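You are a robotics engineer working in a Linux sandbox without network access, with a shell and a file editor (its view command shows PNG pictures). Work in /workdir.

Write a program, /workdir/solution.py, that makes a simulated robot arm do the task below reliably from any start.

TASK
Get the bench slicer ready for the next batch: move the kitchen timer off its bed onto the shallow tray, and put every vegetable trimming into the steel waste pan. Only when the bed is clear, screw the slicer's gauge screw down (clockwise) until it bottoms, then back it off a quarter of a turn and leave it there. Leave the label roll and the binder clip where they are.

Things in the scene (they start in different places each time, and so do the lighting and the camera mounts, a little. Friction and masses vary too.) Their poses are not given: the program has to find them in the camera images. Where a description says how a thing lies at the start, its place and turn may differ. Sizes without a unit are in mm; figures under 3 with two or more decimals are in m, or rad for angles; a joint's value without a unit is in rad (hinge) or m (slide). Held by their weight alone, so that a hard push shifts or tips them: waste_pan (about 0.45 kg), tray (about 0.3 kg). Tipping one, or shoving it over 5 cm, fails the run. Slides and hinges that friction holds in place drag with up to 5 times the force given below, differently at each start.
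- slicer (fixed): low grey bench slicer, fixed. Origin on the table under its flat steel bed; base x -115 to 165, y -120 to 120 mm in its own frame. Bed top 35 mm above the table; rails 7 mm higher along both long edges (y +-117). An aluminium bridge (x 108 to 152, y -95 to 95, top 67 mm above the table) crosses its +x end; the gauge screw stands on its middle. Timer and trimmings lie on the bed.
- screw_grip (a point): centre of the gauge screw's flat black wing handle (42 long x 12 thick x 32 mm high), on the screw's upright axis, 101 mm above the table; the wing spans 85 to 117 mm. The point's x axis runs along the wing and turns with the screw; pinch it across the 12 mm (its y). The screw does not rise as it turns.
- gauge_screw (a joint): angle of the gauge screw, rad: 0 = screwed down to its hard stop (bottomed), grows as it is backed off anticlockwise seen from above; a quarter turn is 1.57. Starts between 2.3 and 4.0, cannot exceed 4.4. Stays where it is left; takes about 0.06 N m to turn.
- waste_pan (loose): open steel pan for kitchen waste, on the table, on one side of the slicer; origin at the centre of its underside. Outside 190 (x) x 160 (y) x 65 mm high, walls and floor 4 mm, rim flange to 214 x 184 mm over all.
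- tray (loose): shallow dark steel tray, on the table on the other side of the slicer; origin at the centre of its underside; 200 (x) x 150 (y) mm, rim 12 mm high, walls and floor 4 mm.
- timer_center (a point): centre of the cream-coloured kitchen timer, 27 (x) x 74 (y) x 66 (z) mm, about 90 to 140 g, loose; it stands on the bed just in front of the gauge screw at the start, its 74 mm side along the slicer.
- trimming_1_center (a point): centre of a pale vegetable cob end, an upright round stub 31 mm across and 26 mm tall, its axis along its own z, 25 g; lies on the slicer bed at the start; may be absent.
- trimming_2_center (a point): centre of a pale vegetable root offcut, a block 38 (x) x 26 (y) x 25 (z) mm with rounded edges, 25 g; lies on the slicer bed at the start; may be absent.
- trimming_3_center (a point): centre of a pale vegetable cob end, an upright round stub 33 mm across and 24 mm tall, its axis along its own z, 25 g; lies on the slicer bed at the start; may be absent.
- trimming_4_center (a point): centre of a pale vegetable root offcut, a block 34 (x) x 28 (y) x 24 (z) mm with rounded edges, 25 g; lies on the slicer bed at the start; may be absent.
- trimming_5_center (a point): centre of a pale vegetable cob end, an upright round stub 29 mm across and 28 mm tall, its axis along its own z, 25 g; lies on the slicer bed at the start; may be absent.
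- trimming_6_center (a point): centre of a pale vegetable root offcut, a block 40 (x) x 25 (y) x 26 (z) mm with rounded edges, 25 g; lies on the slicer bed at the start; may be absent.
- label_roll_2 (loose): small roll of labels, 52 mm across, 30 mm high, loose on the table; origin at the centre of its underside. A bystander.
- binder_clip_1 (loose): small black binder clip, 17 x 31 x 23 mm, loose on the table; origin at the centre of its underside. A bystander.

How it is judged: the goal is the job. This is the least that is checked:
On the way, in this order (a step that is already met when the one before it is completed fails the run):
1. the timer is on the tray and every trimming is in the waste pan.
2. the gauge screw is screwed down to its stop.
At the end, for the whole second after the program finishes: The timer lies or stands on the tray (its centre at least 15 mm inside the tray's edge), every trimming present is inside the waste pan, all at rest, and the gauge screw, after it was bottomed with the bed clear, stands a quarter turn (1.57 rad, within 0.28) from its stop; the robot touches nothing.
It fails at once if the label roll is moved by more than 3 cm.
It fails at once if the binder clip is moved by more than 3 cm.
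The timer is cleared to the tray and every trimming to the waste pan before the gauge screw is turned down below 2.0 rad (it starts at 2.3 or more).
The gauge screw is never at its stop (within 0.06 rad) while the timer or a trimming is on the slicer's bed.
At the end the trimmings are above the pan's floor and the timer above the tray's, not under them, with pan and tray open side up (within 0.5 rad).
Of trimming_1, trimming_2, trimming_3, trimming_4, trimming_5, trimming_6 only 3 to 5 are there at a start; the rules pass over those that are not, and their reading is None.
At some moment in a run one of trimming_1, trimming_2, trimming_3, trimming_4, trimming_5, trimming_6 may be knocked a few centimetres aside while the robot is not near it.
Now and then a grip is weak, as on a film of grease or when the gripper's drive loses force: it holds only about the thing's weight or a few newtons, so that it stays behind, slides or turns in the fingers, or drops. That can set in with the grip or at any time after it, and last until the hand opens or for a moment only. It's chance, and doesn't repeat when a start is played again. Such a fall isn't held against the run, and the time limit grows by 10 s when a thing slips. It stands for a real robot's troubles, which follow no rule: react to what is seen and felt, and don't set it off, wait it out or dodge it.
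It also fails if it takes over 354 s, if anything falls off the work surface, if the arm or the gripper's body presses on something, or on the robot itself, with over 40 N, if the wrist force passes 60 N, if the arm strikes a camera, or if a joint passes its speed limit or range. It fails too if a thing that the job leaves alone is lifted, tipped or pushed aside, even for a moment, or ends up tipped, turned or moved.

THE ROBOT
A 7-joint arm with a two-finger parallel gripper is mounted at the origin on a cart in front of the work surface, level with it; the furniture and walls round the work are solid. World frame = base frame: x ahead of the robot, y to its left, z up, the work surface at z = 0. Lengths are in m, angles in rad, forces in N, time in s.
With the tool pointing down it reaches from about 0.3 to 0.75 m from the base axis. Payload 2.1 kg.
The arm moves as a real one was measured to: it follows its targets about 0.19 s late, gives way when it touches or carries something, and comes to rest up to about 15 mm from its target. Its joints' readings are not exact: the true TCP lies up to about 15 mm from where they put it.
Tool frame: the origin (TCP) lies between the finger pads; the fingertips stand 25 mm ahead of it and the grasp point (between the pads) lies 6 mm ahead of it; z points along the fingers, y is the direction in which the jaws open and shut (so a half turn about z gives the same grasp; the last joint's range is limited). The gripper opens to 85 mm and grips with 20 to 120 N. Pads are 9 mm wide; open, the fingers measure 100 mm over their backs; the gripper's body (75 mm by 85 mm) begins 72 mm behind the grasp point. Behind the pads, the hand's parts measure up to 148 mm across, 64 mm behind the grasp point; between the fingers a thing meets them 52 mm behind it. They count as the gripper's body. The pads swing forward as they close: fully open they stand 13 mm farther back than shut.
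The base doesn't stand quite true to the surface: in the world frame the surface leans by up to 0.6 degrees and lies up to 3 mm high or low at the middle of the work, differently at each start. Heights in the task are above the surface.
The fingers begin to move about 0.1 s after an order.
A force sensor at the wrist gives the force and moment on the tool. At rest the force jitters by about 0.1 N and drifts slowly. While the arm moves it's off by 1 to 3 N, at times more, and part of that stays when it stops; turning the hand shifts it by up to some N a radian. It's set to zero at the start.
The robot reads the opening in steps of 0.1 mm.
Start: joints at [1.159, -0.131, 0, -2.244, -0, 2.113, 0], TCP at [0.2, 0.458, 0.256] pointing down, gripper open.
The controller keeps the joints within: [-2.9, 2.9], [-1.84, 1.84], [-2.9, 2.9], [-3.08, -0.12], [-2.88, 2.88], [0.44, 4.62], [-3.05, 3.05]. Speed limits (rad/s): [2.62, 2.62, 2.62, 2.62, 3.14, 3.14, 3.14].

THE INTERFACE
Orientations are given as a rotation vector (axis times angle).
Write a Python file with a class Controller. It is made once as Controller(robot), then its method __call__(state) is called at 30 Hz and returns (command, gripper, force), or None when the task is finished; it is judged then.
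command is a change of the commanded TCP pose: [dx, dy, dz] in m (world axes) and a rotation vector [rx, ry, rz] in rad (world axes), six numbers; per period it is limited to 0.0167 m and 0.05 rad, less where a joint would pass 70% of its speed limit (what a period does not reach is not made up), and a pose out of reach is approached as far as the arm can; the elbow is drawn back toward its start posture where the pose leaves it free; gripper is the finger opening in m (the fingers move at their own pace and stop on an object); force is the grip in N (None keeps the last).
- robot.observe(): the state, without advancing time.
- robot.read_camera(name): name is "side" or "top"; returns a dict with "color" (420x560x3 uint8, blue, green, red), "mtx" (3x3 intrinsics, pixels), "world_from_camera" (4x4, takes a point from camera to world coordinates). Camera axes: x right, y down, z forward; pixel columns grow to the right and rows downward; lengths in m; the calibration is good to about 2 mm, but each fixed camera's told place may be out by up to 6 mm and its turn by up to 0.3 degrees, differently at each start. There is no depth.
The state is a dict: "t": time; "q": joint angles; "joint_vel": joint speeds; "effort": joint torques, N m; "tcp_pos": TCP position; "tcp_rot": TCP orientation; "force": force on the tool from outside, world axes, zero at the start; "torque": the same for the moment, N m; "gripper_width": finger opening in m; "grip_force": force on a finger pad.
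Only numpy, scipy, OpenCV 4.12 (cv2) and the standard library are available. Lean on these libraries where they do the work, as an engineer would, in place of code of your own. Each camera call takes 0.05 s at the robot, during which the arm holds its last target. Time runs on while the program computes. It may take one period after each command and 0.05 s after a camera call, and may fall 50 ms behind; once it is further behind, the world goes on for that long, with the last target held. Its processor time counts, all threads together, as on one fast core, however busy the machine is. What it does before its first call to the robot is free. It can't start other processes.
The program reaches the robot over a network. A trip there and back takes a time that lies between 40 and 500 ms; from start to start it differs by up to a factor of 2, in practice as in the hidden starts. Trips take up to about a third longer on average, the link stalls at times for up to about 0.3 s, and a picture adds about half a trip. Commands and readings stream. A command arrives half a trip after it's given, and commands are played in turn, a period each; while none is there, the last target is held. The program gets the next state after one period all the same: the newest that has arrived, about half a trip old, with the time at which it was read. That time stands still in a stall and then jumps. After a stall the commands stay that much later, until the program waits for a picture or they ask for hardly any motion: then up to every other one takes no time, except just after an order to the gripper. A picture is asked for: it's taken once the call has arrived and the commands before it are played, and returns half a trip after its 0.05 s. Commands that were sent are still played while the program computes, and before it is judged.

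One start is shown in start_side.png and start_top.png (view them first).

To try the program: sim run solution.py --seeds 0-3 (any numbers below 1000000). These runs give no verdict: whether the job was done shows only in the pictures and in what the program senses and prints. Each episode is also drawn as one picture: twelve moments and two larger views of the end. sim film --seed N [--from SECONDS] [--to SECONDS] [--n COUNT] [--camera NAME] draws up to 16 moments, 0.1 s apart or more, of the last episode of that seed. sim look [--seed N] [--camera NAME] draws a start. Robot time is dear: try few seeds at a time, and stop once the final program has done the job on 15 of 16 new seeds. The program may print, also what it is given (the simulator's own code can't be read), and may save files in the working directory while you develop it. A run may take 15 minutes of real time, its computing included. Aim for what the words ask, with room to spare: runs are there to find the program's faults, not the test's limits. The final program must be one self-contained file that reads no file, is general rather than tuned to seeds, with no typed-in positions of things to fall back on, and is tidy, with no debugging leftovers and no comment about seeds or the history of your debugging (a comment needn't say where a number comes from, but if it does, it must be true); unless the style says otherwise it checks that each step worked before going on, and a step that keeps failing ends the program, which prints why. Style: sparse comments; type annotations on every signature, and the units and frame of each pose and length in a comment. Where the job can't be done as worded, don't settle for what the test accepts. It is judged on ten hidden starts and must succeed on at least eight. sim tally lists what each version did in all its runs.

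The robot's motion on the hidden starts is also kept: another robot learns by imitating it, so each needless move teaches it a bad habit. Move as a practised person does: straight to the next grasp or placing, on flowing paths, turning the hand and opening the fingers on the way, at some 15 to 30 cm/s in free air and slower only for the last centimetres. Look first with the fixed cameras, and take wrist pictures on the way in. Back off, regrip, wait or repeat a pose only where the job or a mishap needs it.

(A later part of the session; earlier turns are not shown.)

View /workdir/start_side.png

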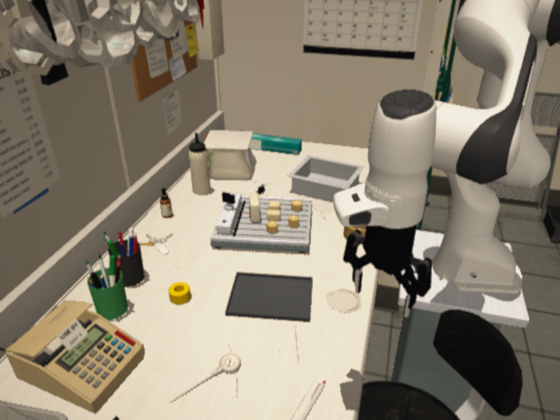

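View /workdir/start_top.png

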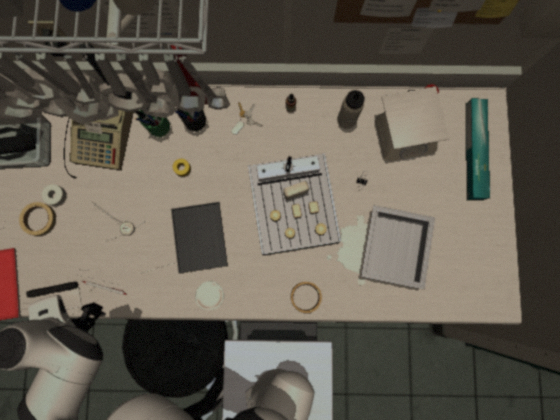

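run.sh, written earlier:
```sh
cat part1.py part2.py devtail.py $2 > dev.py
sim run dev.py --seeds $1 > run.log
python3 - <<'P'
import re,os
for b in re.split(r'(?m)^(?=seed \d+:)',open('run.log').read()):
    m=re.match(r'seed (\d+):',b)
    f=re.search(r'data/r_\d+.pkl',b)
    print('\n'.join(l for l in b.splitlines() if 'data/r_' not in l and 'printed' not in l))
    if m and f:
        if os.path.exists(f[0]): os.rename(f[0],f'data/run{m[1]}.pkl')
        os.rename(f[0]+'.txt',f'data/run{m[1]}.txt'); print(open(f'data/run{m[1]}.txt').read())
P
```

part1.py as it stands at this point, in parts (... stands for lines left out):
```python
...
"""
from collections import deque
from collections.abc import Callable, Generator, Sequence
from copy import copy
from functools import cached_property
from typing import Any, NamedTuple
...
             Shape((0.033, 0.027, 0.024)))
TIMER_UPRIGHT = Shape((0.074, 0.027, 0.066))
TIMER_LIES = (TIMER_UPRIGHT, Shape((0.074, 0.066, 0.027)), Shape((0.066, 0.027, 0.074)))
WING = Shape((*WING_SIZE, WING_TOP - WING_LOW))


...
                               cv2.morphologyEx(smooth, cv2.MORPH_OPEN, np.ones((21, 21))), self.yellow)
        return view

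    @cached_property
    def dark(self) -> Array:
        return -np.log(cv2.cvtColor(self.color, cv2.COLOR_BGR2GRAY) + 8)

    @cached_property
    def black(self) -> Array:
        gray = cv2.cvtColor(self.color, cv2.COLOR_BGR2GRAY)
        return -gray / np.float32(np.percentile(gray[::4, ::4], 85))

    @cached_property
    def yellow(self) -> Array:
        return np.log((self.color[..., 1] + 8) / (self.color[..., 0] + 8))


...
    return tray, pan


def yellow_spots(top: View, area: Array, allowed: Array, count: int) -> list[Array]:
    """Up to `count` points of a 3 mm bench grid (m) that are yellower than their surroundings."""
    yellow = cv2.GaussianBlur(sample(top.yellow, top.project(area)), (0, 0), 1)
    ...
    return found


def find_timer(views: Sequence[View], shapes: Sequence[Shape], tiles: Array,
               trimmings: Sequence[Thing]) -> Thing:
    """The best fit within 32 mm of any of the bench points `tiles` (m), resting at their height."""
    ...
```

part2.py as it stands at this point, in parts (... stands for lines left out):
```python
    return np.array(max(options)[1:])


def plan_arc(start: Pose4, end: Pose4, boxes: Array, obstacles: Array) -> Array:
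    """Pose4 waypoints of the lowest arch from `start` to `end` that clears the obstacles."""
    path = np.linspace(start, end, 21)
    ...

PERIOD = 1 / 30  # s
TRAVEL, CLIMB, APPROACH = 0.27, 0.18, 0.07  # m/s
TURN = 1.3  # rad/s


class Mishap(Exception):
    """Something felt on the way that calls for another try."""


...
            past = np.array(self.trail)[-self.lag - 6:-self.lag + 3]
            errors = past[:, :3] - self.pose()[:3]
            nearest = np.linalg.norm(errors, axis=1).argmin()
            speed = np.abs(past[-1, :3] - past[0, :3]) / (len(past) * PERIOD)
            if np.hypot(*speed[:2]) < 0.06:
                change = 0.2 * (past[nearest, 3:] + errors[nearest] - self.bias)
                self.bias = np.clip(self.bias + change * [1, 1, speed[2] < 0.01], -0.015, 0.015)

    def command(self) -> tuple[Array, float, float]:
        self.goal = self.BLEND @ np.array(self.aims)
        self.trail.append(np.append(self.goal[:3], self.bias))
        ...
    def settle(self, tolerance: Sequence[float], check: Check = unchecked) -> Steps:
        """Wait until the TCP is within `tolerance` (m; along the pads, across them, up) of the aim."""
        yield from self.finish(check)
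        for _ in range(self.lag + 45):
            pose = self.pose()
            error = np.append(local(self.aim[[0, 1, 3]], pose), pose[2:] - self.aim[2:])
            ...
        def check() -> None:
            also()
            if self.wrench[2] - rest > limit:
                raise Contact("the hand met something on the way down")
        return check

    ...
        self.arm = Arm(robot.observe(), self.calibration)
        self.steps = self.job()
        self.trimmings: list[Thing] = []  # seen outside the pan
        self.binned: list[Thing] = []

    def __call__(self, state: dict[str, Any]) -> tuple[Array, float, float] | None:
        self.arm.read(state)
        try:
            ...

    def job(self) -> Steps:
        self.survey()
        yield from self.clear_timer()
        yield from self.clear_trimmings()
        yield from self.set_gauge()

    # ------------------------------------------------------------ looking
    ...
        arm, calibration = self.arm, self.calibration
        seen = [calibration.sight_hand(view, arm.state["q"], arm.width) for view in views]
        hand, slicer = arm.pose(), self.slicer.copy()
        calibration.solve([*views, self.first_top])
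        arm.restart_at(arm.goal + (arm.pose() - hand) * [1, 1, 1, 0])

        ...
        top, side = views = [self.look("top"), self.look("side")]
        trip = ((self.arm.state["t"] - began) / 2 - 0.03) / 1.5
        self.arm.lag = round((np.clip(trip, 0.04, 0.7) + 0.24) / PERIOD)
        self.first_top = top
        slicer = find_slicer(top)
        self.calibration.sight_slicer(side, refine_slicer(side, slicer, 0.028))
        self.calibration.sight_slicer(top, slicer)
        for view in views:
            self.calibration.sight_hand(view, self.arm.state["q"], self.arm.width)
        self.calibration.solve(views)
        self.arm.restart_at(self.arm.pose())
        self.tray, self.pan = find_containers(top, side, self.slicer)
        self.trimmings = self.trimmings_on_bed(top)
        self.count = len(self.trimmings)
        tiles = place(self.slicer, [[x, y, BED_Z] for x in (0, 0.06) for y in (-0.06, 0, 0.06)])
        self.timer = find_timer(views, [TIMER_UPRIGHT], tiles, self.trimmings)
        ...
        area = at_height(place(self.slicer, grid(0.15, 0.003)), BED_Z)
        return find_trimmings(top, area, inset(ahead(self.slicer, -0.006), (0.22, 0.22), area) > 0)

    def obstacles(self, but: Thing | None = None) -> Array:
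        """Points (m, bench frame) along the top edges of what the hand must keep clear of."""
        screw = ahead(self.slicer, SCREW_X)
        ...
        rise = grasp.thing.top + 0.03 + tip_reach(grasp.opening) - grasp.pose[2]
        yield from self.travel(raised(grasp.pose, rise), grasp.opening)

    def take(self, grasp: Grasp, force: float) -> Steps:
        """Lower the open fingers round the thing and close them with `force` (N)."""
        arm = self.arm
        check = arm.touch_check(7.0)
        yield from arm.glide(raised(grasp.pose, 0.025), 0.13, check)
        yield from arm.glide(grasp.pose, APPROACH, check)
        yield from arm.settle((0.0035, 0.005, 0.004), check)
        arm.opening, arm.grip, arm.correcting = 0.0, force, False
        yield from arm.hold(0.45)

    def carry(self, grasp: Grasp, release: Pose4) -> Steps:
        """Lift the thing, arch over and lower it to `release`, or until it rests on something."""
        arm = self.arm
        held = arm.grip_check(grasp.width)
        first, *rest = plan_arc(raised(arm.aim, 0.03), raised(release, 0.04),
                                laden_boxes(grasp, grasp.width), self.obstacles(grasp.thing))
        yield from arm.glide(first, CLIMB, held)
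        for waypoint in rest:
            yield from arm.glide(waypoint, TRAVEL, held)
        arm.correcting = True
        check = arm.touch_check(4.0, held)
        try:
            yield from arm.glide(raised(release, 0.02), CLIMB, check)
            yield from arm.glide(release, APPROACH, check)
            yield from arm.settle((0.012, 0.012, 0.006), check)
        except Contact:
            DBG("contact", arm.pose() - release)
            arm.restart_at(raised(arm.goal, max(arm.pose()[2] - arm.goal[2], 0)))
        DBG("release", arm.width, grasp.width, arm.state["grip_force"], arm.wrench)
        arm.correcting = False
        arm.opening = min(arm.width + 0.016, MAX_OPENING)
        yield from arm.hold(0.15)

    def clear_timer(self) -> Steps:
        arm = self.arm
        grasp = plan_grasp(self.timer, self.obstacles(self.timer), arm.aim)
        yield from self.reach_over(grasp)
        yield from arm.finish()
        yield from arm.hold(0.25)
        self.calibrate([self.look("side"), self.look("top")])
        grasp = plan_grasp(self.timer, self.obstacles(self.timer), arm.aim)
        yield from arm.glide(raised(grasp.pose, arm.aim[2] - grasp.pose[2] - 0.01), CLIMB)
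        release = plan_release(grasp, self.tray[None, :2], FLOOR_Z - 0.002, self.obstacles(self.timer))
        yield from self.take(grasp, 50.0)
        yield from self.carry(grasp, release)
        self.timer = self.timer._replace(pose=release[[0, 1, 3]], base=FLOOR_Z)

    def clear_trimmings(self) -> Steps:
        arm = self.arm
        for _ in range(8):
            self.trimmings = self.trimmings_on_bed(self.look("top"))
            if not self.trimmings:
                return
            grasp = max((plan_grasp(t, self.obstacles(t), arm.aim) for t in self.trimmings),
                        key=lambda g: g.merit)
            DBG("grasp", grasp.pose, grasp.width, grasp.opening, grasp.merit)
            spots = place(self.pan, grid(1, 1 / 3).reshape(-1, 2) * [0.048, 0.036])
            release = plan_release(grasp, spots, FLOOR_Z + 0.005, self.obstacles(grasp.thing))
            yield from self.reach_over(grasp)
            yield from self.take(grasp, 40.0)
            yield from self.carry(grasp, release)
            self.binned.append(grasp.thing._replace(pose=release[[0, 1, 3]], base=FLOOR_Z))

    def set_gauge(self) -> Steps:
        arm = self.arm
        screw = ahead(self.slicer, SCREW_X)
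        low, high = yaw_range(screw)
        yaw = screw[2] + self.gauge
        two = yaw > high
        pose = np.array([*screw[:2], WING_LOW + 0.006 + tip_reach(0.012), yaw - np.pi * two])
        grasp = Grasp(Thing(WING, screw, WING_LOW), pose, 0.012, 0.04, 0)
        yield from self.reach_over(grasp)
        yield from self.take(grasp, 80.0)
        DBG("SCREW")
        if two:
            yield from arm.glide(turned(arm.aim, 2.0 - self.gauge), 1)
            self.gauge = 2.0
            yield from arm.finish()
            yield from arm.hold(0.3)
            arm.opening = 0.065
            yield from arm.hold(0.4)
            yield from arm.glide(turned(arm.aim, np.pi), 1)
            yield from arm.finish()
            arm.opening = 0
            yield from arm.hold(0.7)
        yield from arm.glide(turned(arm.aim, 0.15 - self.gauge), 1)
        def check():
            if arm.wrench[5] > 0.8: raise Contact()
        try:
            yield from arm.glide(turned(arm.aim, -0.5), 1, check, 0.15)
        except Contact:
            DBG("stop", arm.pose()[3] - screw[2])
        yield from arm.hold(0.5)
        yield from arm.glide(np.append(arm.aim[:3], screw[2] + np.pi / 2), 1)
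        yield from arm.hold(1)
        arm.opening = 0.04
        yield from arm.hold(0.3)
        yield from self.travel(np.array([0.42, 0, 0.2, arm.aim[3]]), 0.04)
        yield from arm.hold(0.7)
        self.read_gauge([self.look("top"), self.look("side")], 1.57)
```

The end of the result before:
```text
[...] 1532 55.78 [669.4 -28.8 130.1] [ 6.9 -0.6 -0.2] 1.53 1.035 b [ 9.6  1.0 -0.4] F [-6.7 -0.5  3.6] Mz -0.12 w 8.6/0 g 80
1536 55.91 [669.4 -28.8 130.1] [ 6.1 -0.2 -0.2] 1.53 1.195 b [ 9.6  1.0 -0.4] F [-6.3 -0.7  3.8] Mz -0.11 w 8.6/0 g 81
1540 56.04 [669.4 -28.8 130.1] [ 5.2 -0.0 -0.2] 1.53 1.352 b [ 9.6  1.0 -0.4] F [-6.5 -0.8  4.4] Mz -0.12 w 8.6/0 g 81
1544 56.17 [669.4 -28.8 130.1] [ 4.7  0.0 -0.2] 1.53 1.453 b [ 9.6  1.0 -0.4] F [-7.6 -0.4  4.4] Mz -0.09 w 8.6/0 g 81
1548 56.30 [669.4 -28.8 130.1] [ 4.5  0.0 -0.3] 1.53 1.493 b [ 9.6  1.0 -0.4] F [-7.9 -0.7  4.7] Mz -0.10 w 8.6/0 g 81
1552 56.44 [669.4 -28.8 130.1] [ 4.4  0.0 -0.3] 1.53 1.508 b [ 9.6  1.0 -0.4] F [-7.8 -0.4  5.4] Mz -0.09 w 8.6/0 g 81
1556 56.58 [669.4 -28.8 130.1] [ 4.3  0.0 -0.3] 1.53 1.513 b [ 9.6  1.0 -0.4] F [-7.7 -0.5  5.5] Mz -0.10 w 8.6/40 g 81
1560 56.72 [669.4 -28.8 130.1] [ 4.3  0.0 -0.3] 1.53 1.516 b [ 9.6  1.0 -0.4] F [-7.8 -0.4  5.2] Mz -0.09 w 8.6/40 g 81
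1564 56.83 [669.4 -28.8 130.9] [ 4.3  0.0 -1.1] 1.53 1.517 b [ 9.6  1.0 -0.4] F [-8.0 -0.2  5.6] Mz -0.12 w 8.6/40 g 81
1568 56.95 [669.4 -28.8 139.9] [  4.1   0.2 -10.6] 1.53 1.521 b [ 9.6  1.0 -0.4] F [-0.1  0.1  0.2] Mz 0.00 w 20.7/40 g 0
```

```bash
cd /workdir; python3 - <<'E'
def rep(a,b):
    global s
    assert a in s,a
    s=s.replace(a,b)
def between(a,b,new):
    global s
    i=s.index(a); j=s.index(b,i) if b else len(s)
    s=s[:i]+new+s[j:]
s=open('part1.py').read()
between('def yellow_spots','def find_timer','''def spots_in(top: View, area: Array, allowed: Array) -> list[Array]:
    """Allowed points of a 3 mm bench grid (m) on which something stands out."""
    image = cv2.GaussianBlur(sample(top.cue, top.project(area + [0, 0, 0.015])), (0, 0), 1)
    ring = cv2.circle(np.zeros((19, 19), np.float32), (9, 9), 9, 1.0)
    disc = cv2.circle(np.zeros((19, 19), np.float32), (9, 9), 5, 1.0, -1)
    standing_out = cv2.morphologyEx(image, cv2.MORPH_TOPHAT, np.ones((21, 21)))
    strength = cv2.filter2D(standing_out, -1, disc / disc.sum() - 0.8 * ring / ring.sum()) * allowed
    spots = []
    while len(spots) < 10 and strength.max() > 0.03:
        row, column = np.unravel_index(strength.argmax(), strength.shape)
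        spots.append(area[row, column])
        cv2.circle(strength, (int(column), int(row)), 8, 0.0, -1)
    return spots


def fit_trimmings(top: View, area: Array, allowed: Array) -> list[Thing]:
    """Possible trimmings resting on the allowed points of a 3 mm bench grid (m)."""
    return [best_of([locate([top], Thing(shape, np.append(spot[:2], 0), spot[2]), 0.009)
                     for shape in TRIMMINGS]) for spot in spots_in(top, area, allowed)]


def distinct(fits: Sequence[Thing], least_score: float) -> list[Thing]:
    """The fits that reach `least_score` and do not overlap a better one, best first."""
    kept: list[Thing] = []
    for fit in sorted(fits, key=lambda thing: -thing.score):
        if all(np.linalg.norm((fit.pose - other.pose)[:2]) > 0.021 for other in kept):
            kept.append(fit)
    DBG("trim", [(round(f.score, 2), TRIMMINGS.index(f.shape)) for f in kept])
    return [fit for fit in kept if fit.score >= least_score]


''')
rep("def yellow(self) -> Array:\n",'def cue(self) -> Array:\n        """What sets the loose things apart: they are yellower than steel."""\n')
rep(".yellow",".cue")
rep('''    @cached_property
    def dark''','''    def changes_since(self, earlier: "View") -> "View":
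        """A copy whose cue is the change of colour, for things that lie on the pale bench."""
        change = np.log((self.color + 8) / (earlier.color + 8))
        change = cv2.GaussianBlur(change - np.median(change[::4, ::4], (0, 1)), (0, 0), 0.6)
        shade = change.mean(2, keepdims=True)
        view = copy(self)
        view.cue = 2 * np.linalg.norm(change - shade, axis=2) + np.clip(shade[..., 0], 0, 0.3)
        return view

    @cached_property
    def dark''')
rep("WING = Shape(","CLEAR_FIT, FAINT_FIT = 0.42, 0.22  # outline scores\nWING = Shape(")
open('part1.py','w').write(s)

s=open('part2.py').read()
between("            speed = np.abs(past","    def command",'''            if np.linalg.norm(past[-1, :3] - past[0, :3]) < 0.004:
                change = 0.2 * (past[nearest, 3:] + errors[nearest] - self.bias)
                self.bias = np.clip(self.bias + change, -0.016, 0.016)

''')
rep('''                raise Contact("the hand met''','''                self.restart_at(raised(self.goal, np.clip(self.pose()[2] - self.goal[2], 0, 0.025)))
                raise Contact("the hand met''')
rep('''        yield from self.clear_timer()
        yield from self.clear_trimmings()
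''','''        yield from self.clear_bed()
''')
rep("        self.binned: list[Thing] = []\n","        self.binned: list[Thing] = []\n        self.hand_located = False\n")
rep("*views, self.first_top]","*views, *self.first_views]")
rep("self.first_top = top","self.first_views = views")
rep('''        for view in views:
            self.calibration.sight_hand(view, self.arm.state["q"], self.arm.width)
''','')
between("        self.trimmings = self.trimmings_on_bed(top)\n        self.count","    def obstacles",'''        fits = self.fits_on_bed(top)
        tiles = place(self.slicer, [[x, y, BED_Z] for x in (0, 0.06) for y in (-0.06, 0, 0.06)])
        self.timer = find_timer(views, [TIMER_UPRIGHT], tiles, distinct(fits, CLEAR_FIT))
        if self.timer.score < 0.12:
            raise StepFailed("the timer does not show on the slicer's bed")
        self.trimmings = distinct(self.apart_from_timer(fits), FAINT_FIT)
        self.count = len(self.trimmings)
        self.gauge = self.read_gauge(views, np.pi)
        DBG("survey", self.count, self.timer.score, self.gauge, self.arm.lag)

    def read_gauge(self, views: Sequence[View], expected: float) -> float:
        """The wing's angle (rad) from the slicer's x axis, in the half turn round `expected`."""
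        wing = locate(views, Thing(WING, ahead(self.slicer, SCREW_X), WING_LOW), 0.0)
        DBG("wing", wing.score, wing.pose[2] - self.slicer[2])
        if wing.score < FAINT_FIT:
            raise StepFailed("the gauge screw's wing does not show")
        return expected + wrap(wing.pose[2] - self.slicer[2] - expected)

    def support(self, points: Array) -> Array:
        """Height (m) of what a thing would rest on at bench x, y (m)."""
        parts = ((ahead(self.slicer, SCREW_X), BRIDGE_SIZE, BRIDGE_Z),
                 (ahead(self.slicer, SLICER_MID), SLICER_SIZE, BED_Z),
                 (self.tray, TRAY_SIZE, FLOOR_Z), (self.pan, PAN_INNER, FLOOR_Z))
        return np.max([z * (inset(pose, size, points) > 0) for pose, size, z in parts], 0)

    def timer_on_tray(self) -> bool:
        return bool(inset(self.tray, TRAY_SIZE, self.timer.pose) > 0.028)

    def apart_from_timer(self, fits: Sequence[Thing]) -> list[Thing]:
        top = self.first_views[0]
        hull = cv2.convexHull(top.project(self.timer.corners()).astype(np.float32))
        return [fit for fit in fits
                if cv2.pointPolygonTest(hull, top.project(fit.corners().mean(0)), False) < 0]

    def fits_on_bed(self, top: View) -> list[Thing]:
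        area = at_height(place(self.slicer, grid(0.15, 0.003)), BED_Z)
        return fit_trimmings(top, area, inset(ahead(self.slicer, -0.006), (0.216, 0.22), area) > 0)

    def missing(self) -> int:
        return self.count - len(self.binned) - len(self.trimmings)

    def find_trimmings(self, top: View) -> None:
        """Find them on the bed and, if the count is short, anywhere else outside the pan."""
        fits = distinct(self.apart_from_timer(self.fits_on_bed(top)), FAINT_FIT)
        self.trimmings = [fit for rank, fit in enumerate(fits)
                          if fit.score >= CLEAR_FIT or rank < self.count - len(self.binned)]
        if self.missing() <= 0:
            return
        first, area = self.first_views[0], work_area(0.003)
        area = at_height(area, self.support(area))
        changes = top.changes_since(first)
        allowed = ((sample(changes.cue, top.project(area + [0, 0, 0.015])) > 0.06)
                   & (inset(self.pan, PAN_INNER, area) < 0) & (inset(self.slicer, (0.21, 0.21), area) < 0))
        strays = [fit for view in (top, changes) for fit in fit_trimmings(view, area, allowed)
                  if inset(self.pan, PAN_INNER, fit.pose) < 0
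                  and locate([first], fit, 0.0).score + 0.1 < locate([top], fit, 0.0).score]
        self.trimmings = distinct(self.trimmings + distinct(self.apart_from_timer(strays), 0.3), 0)
        del self.trimmings[self.count - len(self.binned):]

    def find_fallen_timer(self, views: Sequence[View], near: Array) -> Thing:
        """The timer, however it lies, round a bench point (m)."""
        tiles = near[:2] + grid(0.12, 0.06).reshape(-1, 2)
        tiles = at_height(tiles, self.support(tiles))
        trimmings = distinct(self.fits_on_bed(views[0]), CLEAR_FIT) + self.binned
        changes = [view.changes_since(first) for view, first in zip(views, self.first_views)]
        fits = []
        for layers, where in ((views, tiles), (changes, tiles[tiles[:, 2] < BED_Z])):
            if len(where):
                fit = find_timer(layers, TIMER_LIES, where, trimmings)
                fits.append(locate(layers, fit._replace(base=float(self.support(fit.pose))), 0.009))
        DBG("fallen", fits)
        return best_of(fits)

    def step_back_and_look(self, vantage: Sequence[float]) -> Steps:
        """Take the hand out of the cameras' way to `vantage` (m, bench frame); return both views."""
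        arm = self.arm
        yield from arm.glide(raised(arm.aim, np.clip(0.12 - arm.aim[2], 0, 0.04)), CLIMB)
        yield from self.travel(np.append(vantage, np.clip(arm.aim[3], *yaw_range(vantage))), 0.05)
        yield from arm.finish()
        return [self.look("side"), self.look("top")][::-1]

    def take_stock(self) -> Steps:
        """After a mishap, find out where everything is now."""
        for vantage in VANTAGES:
            views = yield from self.step_back_and_look(vantage)
            timer = self.timer
            if not self.timer_shows(views[0]):
                timer = self.find_fallen_timer(views, timer.pose)
                if timer.score < 0.12:
                    continue
                self.timer = timer
            area = at_height(place(self.pan, grid(0.12, 0.003)), FLOOR_Z)
            binned = distinct(fit_trimmings(views[0], area, inset(self.pan, PAN_INNER, area) > 0.008), 0.3)
            self.binned = max(binned, self.binned, key=len)
            self.find_trimmings(views[0])
            DBG("stock", self.timer, len(self.binned), self.trimmings)
            if self.missing() <= 0:
                return
        if timer is not self.timer:
            raise StepFailed("the timer cannot be found")
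        print(f"{self.missing()} trimming(s) not seen on the bed, on the bench or in the pan")
        self.count -= self.missing()

    def timer_shows(self, top: View) -> bool:
        """Whether the timer is seen on the tray, where it was put."""
        fit = locate([top], self.timer, 0.018)
        DBG("timer on tray", fit.score, (fit.pose - self.timer.pose)[:2] * 1000)
        return self.timer_on_tray() and fit.score >= 0.3

''')
rep("TURN = 1.3  # rad/s\n","TURN = 1.3  # rad/s\nVANTAGES = ((0.30, 0.0, 0.19), (0.25, -0.28, 0.19))  # TCP out of the cameras' way, m, bench frame\nSTOP_TORQUE = 0.55  # N m, well over the screw's drag\nPAD_GIVE = 0.04  # rad that the hand has turned past the wing at STOP_TORQUE\n")
between("    def take(self",None,'''    def take(self, grasp: Grasp, force: float) -> Steps:
        """Lower the open fingers round the thing and close them with `force` (N)."""
        arm = self.arm
        check = arm.touch_check(7.0)
        yield from arm.glide(raised(grasp.pose, 0.025), 0.13, check)
        yield from arm.glide(grasp.pose, APPROACH, check)
        yield from arm.settle((0.004 if grasp.thing.shape.is_round else 0.006, 0.006, 0.005), check)
        arm.opening, arm.grip = 0.0, force
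        yield from arm.hold(0.27, check)
        arm.correcting = False

    def carry(self, grasp: Grasp, release: Pose4, tolerance: float) -> Steps:
        """Take the thing over to `release`; let go within `tolerance` (m) above it, or on touching."""
        arm = self.arm
        held = arm.grip_check(grasp.width)
        first, *rest = plan_arc(raised(arm.aim, 0.03), raised(release, 0.04),
                                laden_boxes(grasp, grasp.width), self.obstacles(grasp.thing))
        yield from arm.glide(first, CLIMB, held)
        for waypoint in rest:
            yield from arm.glide(waypoint, TRAVEL, held)
        check = arm.touch_check(5.0, held)
        with suppress(Contact):
            yield from arm.glide(raised(release, 0.02), CLIMB, check)
            yield from arm.glide(release, APPROACH, check)
            yield from arm.settle((0.015, 0.015, tolerance), check)
        DBG("release", arm.width, grasp.width, arm.state["grip_force"], arm.wrench, (arm.pose() - release) * 1000)
        arm.opening = min(arm.width + 0.016, MAX_OPENING)
        yield from arm.hold(0.15)

    def locate_hand(self, grasp: Grasp) -> Steps:
        """On the way in to `grasp`, see where the hand really is, its jaws across the side view."""
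        arm = self.arm
        sight = grasp.pose[:2] - self.first_views[1].pose[:2, 3]
        slant = wrap(grasp.pose[3] + np.pi / 2 - np.arctan2(sight[1], sight[0]))
        extra = np.copysign(max(0.6 - abs(slant), 0), slant)
        yield from self.reach_over(grasp._replace(pose=turned(grasp.pose, extra)))
        yield from arm.finish()
        yield from arm.hold(0.3)
        self.hand_located = self.calibrate([self.look("side"), self.look("top")])
        if not self.hand_located:
            raise Mishap("the hand does not show in the pictures")

    def move_timer(self) -> Steps:
        arm = self.arm
        if not self.hand_located:
            yield from self.locate_hand(plan_grasp(self.timer, self.obstacles(self.timer), arm.aim))
        grasp = plan_grasp(self.timer, self.obstacles(self.timer), arm.aim)
        DBG("grasp", grasp.pose, grasp.width, grasp.opening, grasp.merit)
        release = plan_release(grasp, self.tray[None, :2], FLOOR_Z - 0.003, self.obstacles(self.timer))
        yield from self.reach_over(grasp)
        yield from self.take(grasp, 50.0)
        try:
            yield from self.carry(grasp, release, 0.004)
        finally:
            self.timer = left_at(grasp, arm.pose())

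    def move_trimming(self) -> Steps:
        grasp = max((plan_grasp(thing, self.obstacles(thing), self.arm.aim) for thing in self.trimmings),
                    key=lambda option: option.merit)
        DBG("grasp", grasp.pose, grasp.width, grasp.opening, grasp.merit)
        spots = place(self.pan, grid(1, 1 / 3).reshape(-1, 2) * [0.048, 0.036])
        release = plan_release(grasp, spots, FLOOR_Z + 0.005, self.obstacles(grasp.thing))
        yield from self.reach_over(grasp)
        yield from self.take(grasp, 40.0)
        yield from self.carry(grasp, release, 0.012)
        self.binned.append(left_at(grasp, release))

    def clear_bed(self) -> Steps:
        mishaps = 0
        while self.trimmings or not self.timer_on_tray():
            try:
                yield from self.move_trimming() if self.timer_on_tray() else self.move_timer()
                top = self.look("top")
                self.find_trimmings(top)
                if not self.trimmings and (self.missing() > 0 or not self.timer_shows(top)):
                    raise Mishap("not everything is where it was put")
                if len(self.binned) > 8:
                    raise StepFailed("the bed is still not clear after more trips than there are trimmings")
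            except Mishap as mishap:
                mishaps += 1
                if mishaps > 9:
                    raise StepFailed(f"clearing the bed keeps failing: {mishap}") from mishap
                print(f"Looking again: {mishap}")
                yield from self.take_stock()

    # ------------------------------------------------------------ the gauge screw

    def wing_held(self) -> None:
        if self.arm.width > WING_SIZE[1] + 0.002 or self.arm.width < 0.003:
            raise Mishap("the wing is not held flat between the pads")

    def await_wing(self) -> Steps:
        """Wait until the closing fingers are felt to pinch the wing."""
        for _ in range(self.arm.lag + 30):
            if self.arm.width < WING_SIZE[1]:
                break
            yield from self.arm.hold(PERIOD)
        self.wing_held()

    def take_wing(self, turn: float) -> Steps:
        """Pinch the wing, the hand set to allow as much as it can of `turn` (rad, anticlockwise)."""
        screw = ahead(self.slicer, SCREW_X)
        low, high = yaw_range(screw)
        yaw = min((y for y in screw[2] + self.gauge + np.arange(-2, 2) * np.pi if low < y < high),
                  key=lambda y: 10 * abs(y + turn - np.clip(y + turn, low, high)) + abs(y - self.arm.aim[3]))
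        pose = np.array([*screw[:2], WING_LOW + 0.006 + tip_reach(WING_SIZE[1]), yaw])
        grasp = Grasp(Thing(WING, screw, WING_LOW), pose, WING_SIZE[1], 0.045, 0.0)
        yield from self.reach_over(grasp)
        yield from self.take(grasp, 80.0)
        yield from self.await_wing()
        DBG("SCREW")

    def turn_wing(self, angle: float, rate: float, check: Check) -> Steps:
        """Turn the held wing by `angle` (rad, anticlockwise) at `rate` (rad/s)."""
        arm = self.arm
        start = arm.aim[3]
        try:
            yield from arm.glide(turned(arm.aim, angle), TRAVEL, check, rate)
        except Mishap:
            arm.restart_at(np.append(arm.goal[:3], arm.pose()[3]))
            raise
        finally:
            self.gauge += arm.aim[3] - start

    def rewind_hand(self) -> Steps:
        """Let go, swing the hand half a turn back round the wing and pinch it again."""
        arm = self.arm
        yield from arm.finish(self.wing_held)
        arm.opening = 0.07
        yield from arm.hold(0.2)
        yield from arm.glide(turned(arm.aim, np.pi), TRAVEL)
        yield from arm.hold(0.35)
        arm.opening = 0.0
        yield from self.await_wing()

    def bottom_screw(self) -> Steps:
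        """Turn down briskly until the wing is nearly along the slicer, then feel for the stop."""
        arm = self.arm
        low = yaw_range(arm.aim)[0]
        if arm.aim[3] - self.gauge - 0.4 < low:
            yield from self.turn_wing(min(2.0 - self.gauge, 0), TURN, self.wing_held)
            yield from self.rewind_hand()

        def feel() -> None:
            self.wing_held()
            if arm.wrench[5] > STOP_TORQUE:
                raise Contact("the screw has bottomed")
        try:
            yield from self.turn_wing(min(0.1 - self.gauge, 0), TURN, feel)
            yield from self.turn_wing(-0.18, 0.3, feel)
            yield from self.turn_wing(-0.32, 0.08, feel)
        except Contact:
            DBG("stop", self.gauge)
            if abs(self.gauge) < 0.3:
                return
        raise Mishap("the screw's stop was not felt where the wing shows it")

    def set_gauge(self) -> Steps:
        arm = self.arm
        target = None  # the wing's final angle from the slicer's x axis, rad, once the stop is known
        for _ in range(6):
            try:
                yield from self.take_wing(-self.gauge - 0.4 if target is None else target - self.gauge)
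                if target is None:
                    yield from self.bottom_screw()
                    target = self.gauge + PAD_GIVE + np.pi / 2
                yield from self.turn_wing(target - self.gauge, TURN, self.wing_held)
                yield from arm.settle((1, 1, 1), self.wing_held)
            except Mishap as mishap:
                print(f"Looking again: {mishap}")
            arm.opening = 0.05
            yield from arm.hold(0.2)
            self.gauge = self.read_gauge((yield from self.step_back_and_look(VANTAGES[0])), self.gauge)
            if target is not None and abs(self.gauge - target) < 0.15:
                print(f"Done: {len(self.binned)} trimmings in the pan, timer on the tray, "
                      f"screw {self.gauge - target + np.pi / 2:.2f} rad from its stop")
                return
        raise StepFailed("the gauge screw could not be bottomed and backed off a quarter turn")
''')
rep("def plan_arc",'''def left_at(grasp: Grasp, hand: Pose4) -> Thing:
    """The grasped thing as it stands in a container once the hand has let go at `hand`."""
    pose = np.append(hand[:2], grasp.thing.pose[2] + hand[3] - grasp.pose[3])
    return grasp.thing._replace(pose=pose, base=FLOOR_Z)


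def plan_arc''')
rep("range(self.lag + 45)","range(self.lag + (45 if self.correcting else 6))")
open('part2.py','w').write(s)
E
sed -i 's/^from copy import copy/from contextlib import suppress\n&/' part1.py; bash run.sh 1-4
```

```text

seed 1: ran (55.4 s, 1.23 s of it while the program computed)
  peaks (forces smoothed over 0.04 s; joint_speed as a share of its limit): {'wrist_N': 12.6, 'joint_speed': 0.4}
0.53 [0] rim 0.803 0.488
0.53 [0] trim [(0.76, 0), (0.76, 0), (0.75, 0), (0.66, 2), (0.66, 1), (0.24, 1), (0.22, 2)]
0.53 [0] trim [(0.76, 0), (0.76, 0), (0.75, 0), (0.66, 2), (0.66, 1)]
0.53 [0] wing 0.496 2.558
0.53 [0] survey 5 0.457 2.558 12
4.71 [85] hand side [2.9 0. ] 0.480
4.71 [85] hand top [-1.9  1.4] 0.558
4.71 [85] calib [-2.628  1.699  1.417] [ 5.064 -0.249  0.781]
4.71 [85] grasp [0.589 0.053 0.107 1.601] 0.027 0.057 0.014
6.03 [123] settle 5 12 [-0.759  3.195  3.592 -0.761] [2.138 0.555 2.636]
9.30 [221] settle 17 12 [-0.763 -1.074  5.095  9.649] [4.1   0.743 2.186]
9.30 [221] release 0.025 0.027 51.769 [-0.579  0.036  2.331 -0.003  0.205  0.024] [ 1.094 -0.739  5.078  9.771]
9.76 [225] trim [(0.76, 0), (0.76, 0), (0.75, 0), (0.66, 2), (0.66, 1)]
9.76 [225] grasp [0.53  0.116 0.08  1.339] 0.031 0.061 0.014
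12.26 [297] settle 4 12 [-2.672  3.553  4.098  3.798] [2.975 2.013 0.817]
15.33 [389] settle 0 12 [5.548 6.028 9.119 0.301] [5.291 2.793 0.824]
15.33 [389] release 0.026 0.031 40.633 [-0.247  0.155 -1.3   -0.078 -0.015 -0.004] [-4.592  6.784  9.119  0.301]
15.82 [393] trim [(0.75, 0), (0.75, 0), (0.67, 1), (0.66, 2)]
15.82 [393] grasp [ 0.508 -0.018  0.08   1.309] 0.027 0.057 0.014
18.43 [468] settle 4 12 [ 1.285 -1.208  4.971 11.908] [ 4.749 -3.214  1.015]
21.09 [548] settle 0 12 [-2.562  6.4    8.745 -1.511] [ 3.966 -3.337  0.947]
21.09 [548] release 0.026 0.027 40.525 [-0.152 -0.618 -0.802 -0.126 -0.009 -0.006] [-6.845 -0.818  8.745 -1.511]
21.55 [552] trim [(0.76, 0), (0.75, 0), (0.66, 1)]
21.55 [552] grasp [0.464 0.032 0.08  1.047] 0.031 0.061 0.014
24.60 [641] settle 5 12 [-2.237 -2.865  4.311 10.63 ] [ 4.89  -4.246  0.877]
27.57 [730] settle 4 12 [0.726 5.113 9.055 0.447] [ 4.121 -1.944  0.768]
27.57 [730] release 0.028 0.031 40.135 [-0.125 -0.335 -0.481 -0.076 -0.021  0.001] [-4.065  3.186  9.055  0.447]
28.12 [734] trim [(0.75, 0), (0.66, 1)]
28.12 [734] grasp [0.523 0.049 0.08  1.047] 0.031 0.061 0.014
31.54 [835] settle 16 12 [-3.991  0.101  0.442 10.464] [ 6.449 -1.348  0.581]
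34.42 [921] settle 0 12 [-2.053  3.556  8.619  5.028] [ 5.741 -1.225 -0.068]
34.42 [921] release 0.030 0.031 40.965 [-0.368 -0.512 -0.947 -0.017 -0.044 -0.003] [-3.603  1.969  8.619  5.028]
34.89 [925] trim [(0.66, 1)]
34.89 [925] grasp [ 0.466  0.095  0.081 -0.382] 0.025 0.055 0.013
38.03 [1018] settle 4 12 [ 2.356 -1.149  4.816 11.496] [ 5.523 -2.152 -0.038]
41.07 [1109] settle 2 12 [-4.882  2.063 11.488  0.492] [ 4.588 -0.739  0.204]
41.07 [1109] release 0.023 0.025 41.008 [-0.283  0.349 -0.314  0.003 -0.072  0.004] [-3.761  3.734 11.488  0.492]
41.62 [1113] trim []
41.62 [1113] timer on tray 0.550 [-3.5 -5.5]
45.46 [1228] settle 2 12 [  2.475   3.89    4.721 -11.402] [ 4.393 -2.976  0.394]
46.02 [1245] SCREW
49.19 [1340] stop -0.043
51.09 [1397] settle 7 12 [  1.128  -4.066  -1.654 -56.761] [ 5.425 -1.786  0.915]
53.92 [1464] wing 0.489 1.511
53.92 [1464] PRINT Done: 5 trimmings in the pan, timer on the tray, screw 1.51 rad from its stop

seed 2: ran (58.43 s, 1.22 s of it while the program computed)
  peaks (forces smoothed over 0.04 s; joint_speed as a share of its limit): {'wrist_N': 10.58, 'joint_speed': 0.4}
0.57 [0] rim 0.775 0.431
0.57 [0] trim [(0.76, 0), (0.75, 0), (0.74, 0), (0.66, 1), (0.65, 1), (0.25, 2), (0.22, 2)]
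0.57 [0] trim [(0.76, 0), (0.75, 0), (0.74, 0), (0.66, 1), (0.65, 1)]
0.57 [0] wing 0.488 2.648
0.57 [0] survey 5 0.388 2.648 12
5.17 [91] hand side [-0.5  0.4] 0.457
5.17 [91] hand top [-3.3 -2.5] 0.538
5.17 [91] calib [-1.186  3.186  1.115] [-2.557 -1.716 -0.328]
5.17 [91] grasp [ 0.574 -0.03   0.107  1.601] 0.027 0.049 0.013
6.64 [133] settle 5 12 [ 0.514  2.613  4.849 -0.828] [0.843 0.007 2.33 ]
9.35 [215] release 0.024 0.027 56.713 [-0.856  0.393  4.127 -0.097  0.298 -0.027] [-2.921 -0.042  9.039 14.64 ]
9.88 [219] trim [(0.76, 0), (0.75, 0), (0.74, 0), (0.65, 1), (0.65, 1)]
9.88 [219] grasp [ 0.516 -0.041  0.08   1.601] 0.031 0.061 0.014
12.56 [296] settle 5 12 [0.731 5.678 4.905 5.137] [2.104 0.586 1.565]
15.40 [381] settle 1 12 [ 5.959  3.418 10.088  2.052] [5.953 0.341 1.445]
15.40 [381] release 0.025 0.031 39.097 [-0.546 -0.21  -0.259 -0.139 -0.004  0.003] [-3.595  5.854 10.088  2.052]
15.90 [385] trim [(0.75, 0), (0.75, 0), (0.66, 1), (0.66, 1)]
15.90 [385] grasp [0.446 0.059 0.08  1.601] 0.031 0.061 0.014
19.81 [499] settle 26 12 [-3.9    1.573  1.355 13.692] [ 6.095 -0.664  0.247]
22.94 [593] settle 5 12 [6.459 1.235 8.859 2.928] [ 6.469 -0.215 -0.829]
22.94 [593] release 0.028 0.031 39.285 [-0.404 -0.307 -1.263 -0.111 -0.017 -0.007] [-1.428  6.419  8.859  2.928]
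23.59 [597] trim [(0.75, 0), (0.66, 1), (0.65, 1)]
23.59 [597] grasp [0.539 0.047 0.08  1.601] 0.031 0.061 0.014
26.82 [692] settle 8 12 [-3.431  3.988  4.188 10.341] [ 4.548 -4.25   0.665]
29.93 [785] settle 4 12 [4.013 2.027 9.212 3.029] [ 7.338 -1.319  0.781]
29.93 [785] release 0.027 0.031 37.847 [-0.478 -0.718 -1.551 -0.105 -0.01   0.006] [-2.147  3.95   9.212  3.029]
30.54 [789] trim [(0.65, 1), (0.65, 1)]
30.54 [789] grasp [ 0.425 -0.063  0.079  1.691] 0.038 0.068 0.012
33.42 [874] settle 12 12 [-0.767 -2.162  3.909 13.834] [ 4.744 -2.974 -1.338]
36.39 [963] settle 5 12 [ 4.13   3.497 11.027  3.634] [ 4.341 -2.224 -0.243]
36.39 [963] release 0.036 0.038 40.400 [ 0.021  0.134 -0.734 -0.116 -0.031  0.001] [-3.966  3.682 11.027  3.634]
37.08 [967] trim [(0.66, 1)]
37.08 [967] grasp [0.47  0.001 0.079 1.974] 0.038 0.068 0.012
40.38 [1067] settle 11 12 [-3.134  1.336  4.169 12.659] [ 4.314 -2.663 -1.36 ]
43.77 [1168] settle 6 12 [ 7.38  -0.427  9.259  5.001] [ 4.554 -1.506  0.166]
43.77 [1168] release 0.038 0.038 40.832 [ 0.024  0.547 -0.49  -0.102 -0.056  0.009] [-0.958  7.33   9.259  5.001]
44.44 [1172] trim []
44.44 [1172] timer on tray 0.624 [-4.5 -3. ]
47.96 [1278] settle 6 12 [2.33  3.366 3.831 4.157] [ 4.081 -3.368  0.317]
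48.61 [1297] SCREW
51.98 [1398] stop -0.048
53.96 [1458] settle 10 12 [  2.574  -6.463  -0.928 -56.345] [ 6.615 -2.715  1.145]
56.96 [1523] wing 0.490 1.601
56.96 [1523] PRINT Done: 5 trimmings in the pan, timer on the tray, screw 1.61 rad from its stop

seed 3: ran (58.46 s, 1.05 s of it while the program computed)
  peaks (forces smoothed over 0.04 s; joint_speed as a share of its limit): {'wrist_N': 12.69, 'joint_speed': 0.42}
0.41 [0] rim 0.803 0.454
0.41 [0] trim [(0.75, 0), (0.73, 0), (0.67, 2), (0.66, 1), (0.28, 2), (0.25, 2)]
0.41 [0] trim [(0.75, 0), (0.73, 0), (0.67, 2), (0.66, 1)]
0.41 [0] wing 0.490 0.614
0.41 [0] survey 4 0.474 3.755 11
4.58 [89] hand side [ 2.  -2.4] 0.462
4.58 [89] hand top [ 0.8 -1.7] 0.555
4.58 [89] calib [-0.844 -1.627  4.374] [0.764 2.79  0.612]
4.58 [89] grasp [ 0.565 -0.014  0.107  1.511] 0.027 0.049 0.013
5.83 [125] settle 3 11 [-1.298 -0.373  4.995  2.797] [4.088 0.564 2.483]
8.68 [211] settle 16 11 [0.964 3.817 4.365 7.443] [3.707 1.056 2.166]
8.68 [211] release 0.025 0.027 49.935 [-0.503  0.11   0.947 -0.051  0.056  0.001] [-3.75   1.193  4.369  7.442]
9.09 [215] trim [(0.76, 0), (0.73, 0), (0.67, 2), (0.66, 1)]
9.09 [215] grasp [ 0.444 -0.101  0.08   1.511] 0.031 0.061 0.014
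12.01 [300] settle 6 11 [ 1.025 -1.947  3.934 -3.819] [5.883 0.386 1.371]
14.56 [377] settle 0 11 [ 5.759  4.855 11.309 -3.891] [ 4.504 -0.106  0.739]
14.56 [377] release 0.030 0.031 39.747 [ 0.063 -0.038 -1.216 -0.105 -0.033 -0.005] [-4.501  6.04  11.309 -3.891]
15.02 [381] trim [(0.75, 0), (0.67, 2), (0.66, 1)]
15.02 [381] grasp [0.499 0.035 0.08  1.511] 0.031 0.061 0.014
18.29 [477] settle 9 11 [-3.994  3.147  0.085  5.089] [ 5.3   -2.993  1.085]
21.55 [575] settle 0 11 [ 3.98   3.48   5.359 -3.535] [ 6.237 -1.288  0.582]
21.55 [575] release 0.028 0.031 40.225 [-0.02   0.096 -0.859 -0.113 -0.035 -0.001] [-3.235  4.182  5.359 -3.535]
21.95 [579] trim [(0.67, 2), (0.66, 1)]
21.95 [579] grasp [ 0.459 -0.032  0.08   1.923] 0.033 0.063 0.013
25.01 [671] settle 4 11 [-2.144 -0.781  3.663  5.167] [ 5.335 -2.919  0.586]
26.01 [701] PRINT Looking again: the fingers are empty
27.78 [739] timer on tray 0.568 [-7.5 -2.5]
27.78 [739] trim [(0.76, 0), (0.73, 0)]
27.78 [739] trim [(0.66, 1), (0.66, 2)]
27.78 [739] stock Thing(shape=Shape(size=(0.074, 0.027, 0.066), is_round=False), pose=array([0.525, 0.269, 1.518]), base=0.004, score=0.4739946126937866) 2 [Thing(shape=Shape(size=(0.038, 0.025, 0.025), is_round=False), pose=array([0.423, 0.025, 2.91 ]), base=np.float64(0.035), score=0.6636059284210205), Thing(shape=Shape(size=(0.033, 0.027, 0.024), is_round=False), pose=array([ 0.455, -0.04 ,  0.322]), base=np.float64(0.035), score=0.65896075963974)]
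27.78 [739] grasp [ 0.455 -0.04   0.08   1.893] 0.033 0.063 0.014
30.14 [807] settle 21 11 [ 5.526  4.042  2.203 -7.746] [ 4.557 -1.358 -0.359]
33.13 [897] settle 0 11 [ 7.164  2.258  6.986 -0.571] [ 3.913 -0.571 -0.923]
33.13 [897] release 0.032 0.033 39.643 [-0.116 -0.196 -0.666 -0.111 -0.049 -0.002] [-3.645  6.568  6.986 -0.571]
33.56 [901] trim [(0.66, 1)]
33.56 [901] grasp [0.423 0.025 0.079 1.369] 0.038 0.068 0.012
36.80 [998] settle 3 11 [-2.464 -0.898  3.909  5.991] [ 3.773 -2.65  -0.462]
39.76 [1087] release 0.036 0.038 42.067 [-1.679 -1.091  6.528 -0.207  0.535  0.057] [-4.209  0.888 14.867 -4.447]
40.15 [1091] trim []
40.15 [1091] timer on tray 0.561 [-7.5 -2.5]
43.43 [1189] settle 5 11 [-2.81   2.858  4.511  5.43 ] [ 1.879 -1.589  4.461]
43.92 [1204] SCREW
52.49 [1461] stop -0.088
54.40 [1518] settle 7 11 [  0.233  -4.156   2.191 -55.069] [ 4.652 -1.96   2.712]
57.02 [1582] wing 0.520 1.571
57.02 [1582] PRINT Done: 4 trimmings in the pan, timer on the tray, screw 1.62 rad from its stop

seed 4: ran (51.02 s, 2.57 s of it while the program computed)
  peaks (forces smoothed over 0.04 s; joint_speed as a share of its limit): {'wrist_N': 10.39, 'joint_speed': 0.41}
seed 1 drawn, picture: /workdir/pics/film_22_1.png
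seed 2 drawn, picture: /workdir/pics/film_22_2.png
seed 3 drawn, picture: /workdir/pics/film_22_3.png
seed 4 drawn, picture: /workdir/pics/film_22_4.png
4 run
0.40 [0] rim 0.783 0.500
0.40 [0] trim [(0.78, 0), (0.78, 0), (0.64, 2), (0.27, 1), (0.17, 1), (0.11, 2)]
0.40 [0] trim [(0.78, 0), (0.78, 0), (0.64, 2)]
0.40 [0] wing 0.517 0.755
0.40 [0] survey 3 0.485 3.897 11
4.65 [88] hand side [2.8 1.1] 0.443
4.65 [88] hand top [-1.5  1.7] 0.549
4.65 [88] calib [-3.26   1.072 -1.12 ] [ 4.842 -0.663  0.873]
4.65 [88] grasp [0.614 0.036 0.107 1.219] 0.027 0.057 0.014
5.88 [125] settle 4 11 [-1.296  5.542  3.797 -2.846] [0.799 0.007 3.668]
8.38 [200] release 0.025 0.027 55.672 [-1.203 -0.698  5.284 -0.233  0.337  0.013] [-1.17  -0.451  5.177  9.882]
8.76 [204] trim [(0.78, 0), (0.78, 0), (0.64, 2)]
8.76 [204] grasp [ 0.555 -0.052  0.08   1.219] 0.031 0.061 0.014
11.46 [283] settle 3 11 [-1.965  4.108  4.616  3.216] [ 3.746 -0.353  2.884]
14.03 [360] settle 0 11 [ 2.935  1.326  7.14  -0.119] [6.116 0.125 2.516]
14.03 [360] release 0.026 0.031 40.770 [-0.272  0.061 -0.757 -0.079 -0.034 -0.004] [-0.233  3.212  7.14  -0.119]
14.40 [364] trim [(0.78, 0), (0.64, 2)]
14.40 [364] grasp [0.479 0.011 0.08  1.219] 0.031 0.061 0.014
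17.18 [445] settle 5 11 [-1.929  0.233  4.977  8.694] [ 4.782 -3.2    2.37 ]
20.01 [530] settle 0 11 [ 1.196  4.768 11.911 -3.216] [ 5.529 -1.66   1.711]
20.01 [530] release 0.030 0.031 7.155 [ 0.103 -0.976 -0.655 -0.129  0.01   0.003] [-4.064  2.766 11.911 -3.216]
20.46 [534] trim [(0.64, 2)]
20.46 [534] grasp [0.525 0.069 0.08  2.124] 0.027 0.057 0.013
23.49 [625] settle 2 11 [-1.204  5.349  4.829  3.778] [ 4.644 -3.889  1.572]
26.56 [717] settle 0 11 [3.899 1.612 5.336 1.089] [ 6.307 -2.118  1.609]
26.56 [717] release 0.025 0.027 40.875 [-0.327 -0.366 -1.021 -0.121 -0.065 -0.006] [-3.015  2.951  5.336  1.089]
26.93 [721] trim []
26.93 [721] timer on tray 0.060 [18.5 17. ]
26.93 [721] PRINT Looking again: not everything is where it was put
29.63 [788] timer on tray 0.069 [18. 10.]
29.63 [788] trim []
29.63 [788] fallen [Thing(shape=Shape(size=(0.074, 0.027, 0.066), is_round=False), pose=array([0.443, 0.292, 4.279]), base=0.004, score=0.14558488130569458), Thing(shape=Shape(size=(0.074, 0.027, 0.066), is_round=False), pose=array([0.441, 0.292, 1.197]), base=0.004, score=0.5311631560325623)]
29.63 [788] trim [(0.79, 0), (0.77, 0), (0.65, 2)]
29.63 [788] trim []
29.63 [788] stock Thing(shape=Shape(size=(0.074, 0.027, 0.066), is_round=False), pose=array([0.441, 0.292, 1.197]), base=0.004, score=0.5311631560325623) 3 []
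34.62 [886] settle 25 11 [-5.174  5.492  0.255 13.766] [5.206 0.839 1.719]
35.28 [906] SCREW
44.61 [1186] stop -0.118
46.65 [1247] settle 11 11 [  4.175  -5.585  -0.503 -59.754] [6.711 1.428 0.274]
49.61 [1316] wing 0.511 1.511
49.61 [1316] PRINT Done: 3 trimmings in the pan, timer on the tray, screw 1.59 rad from its stop
```

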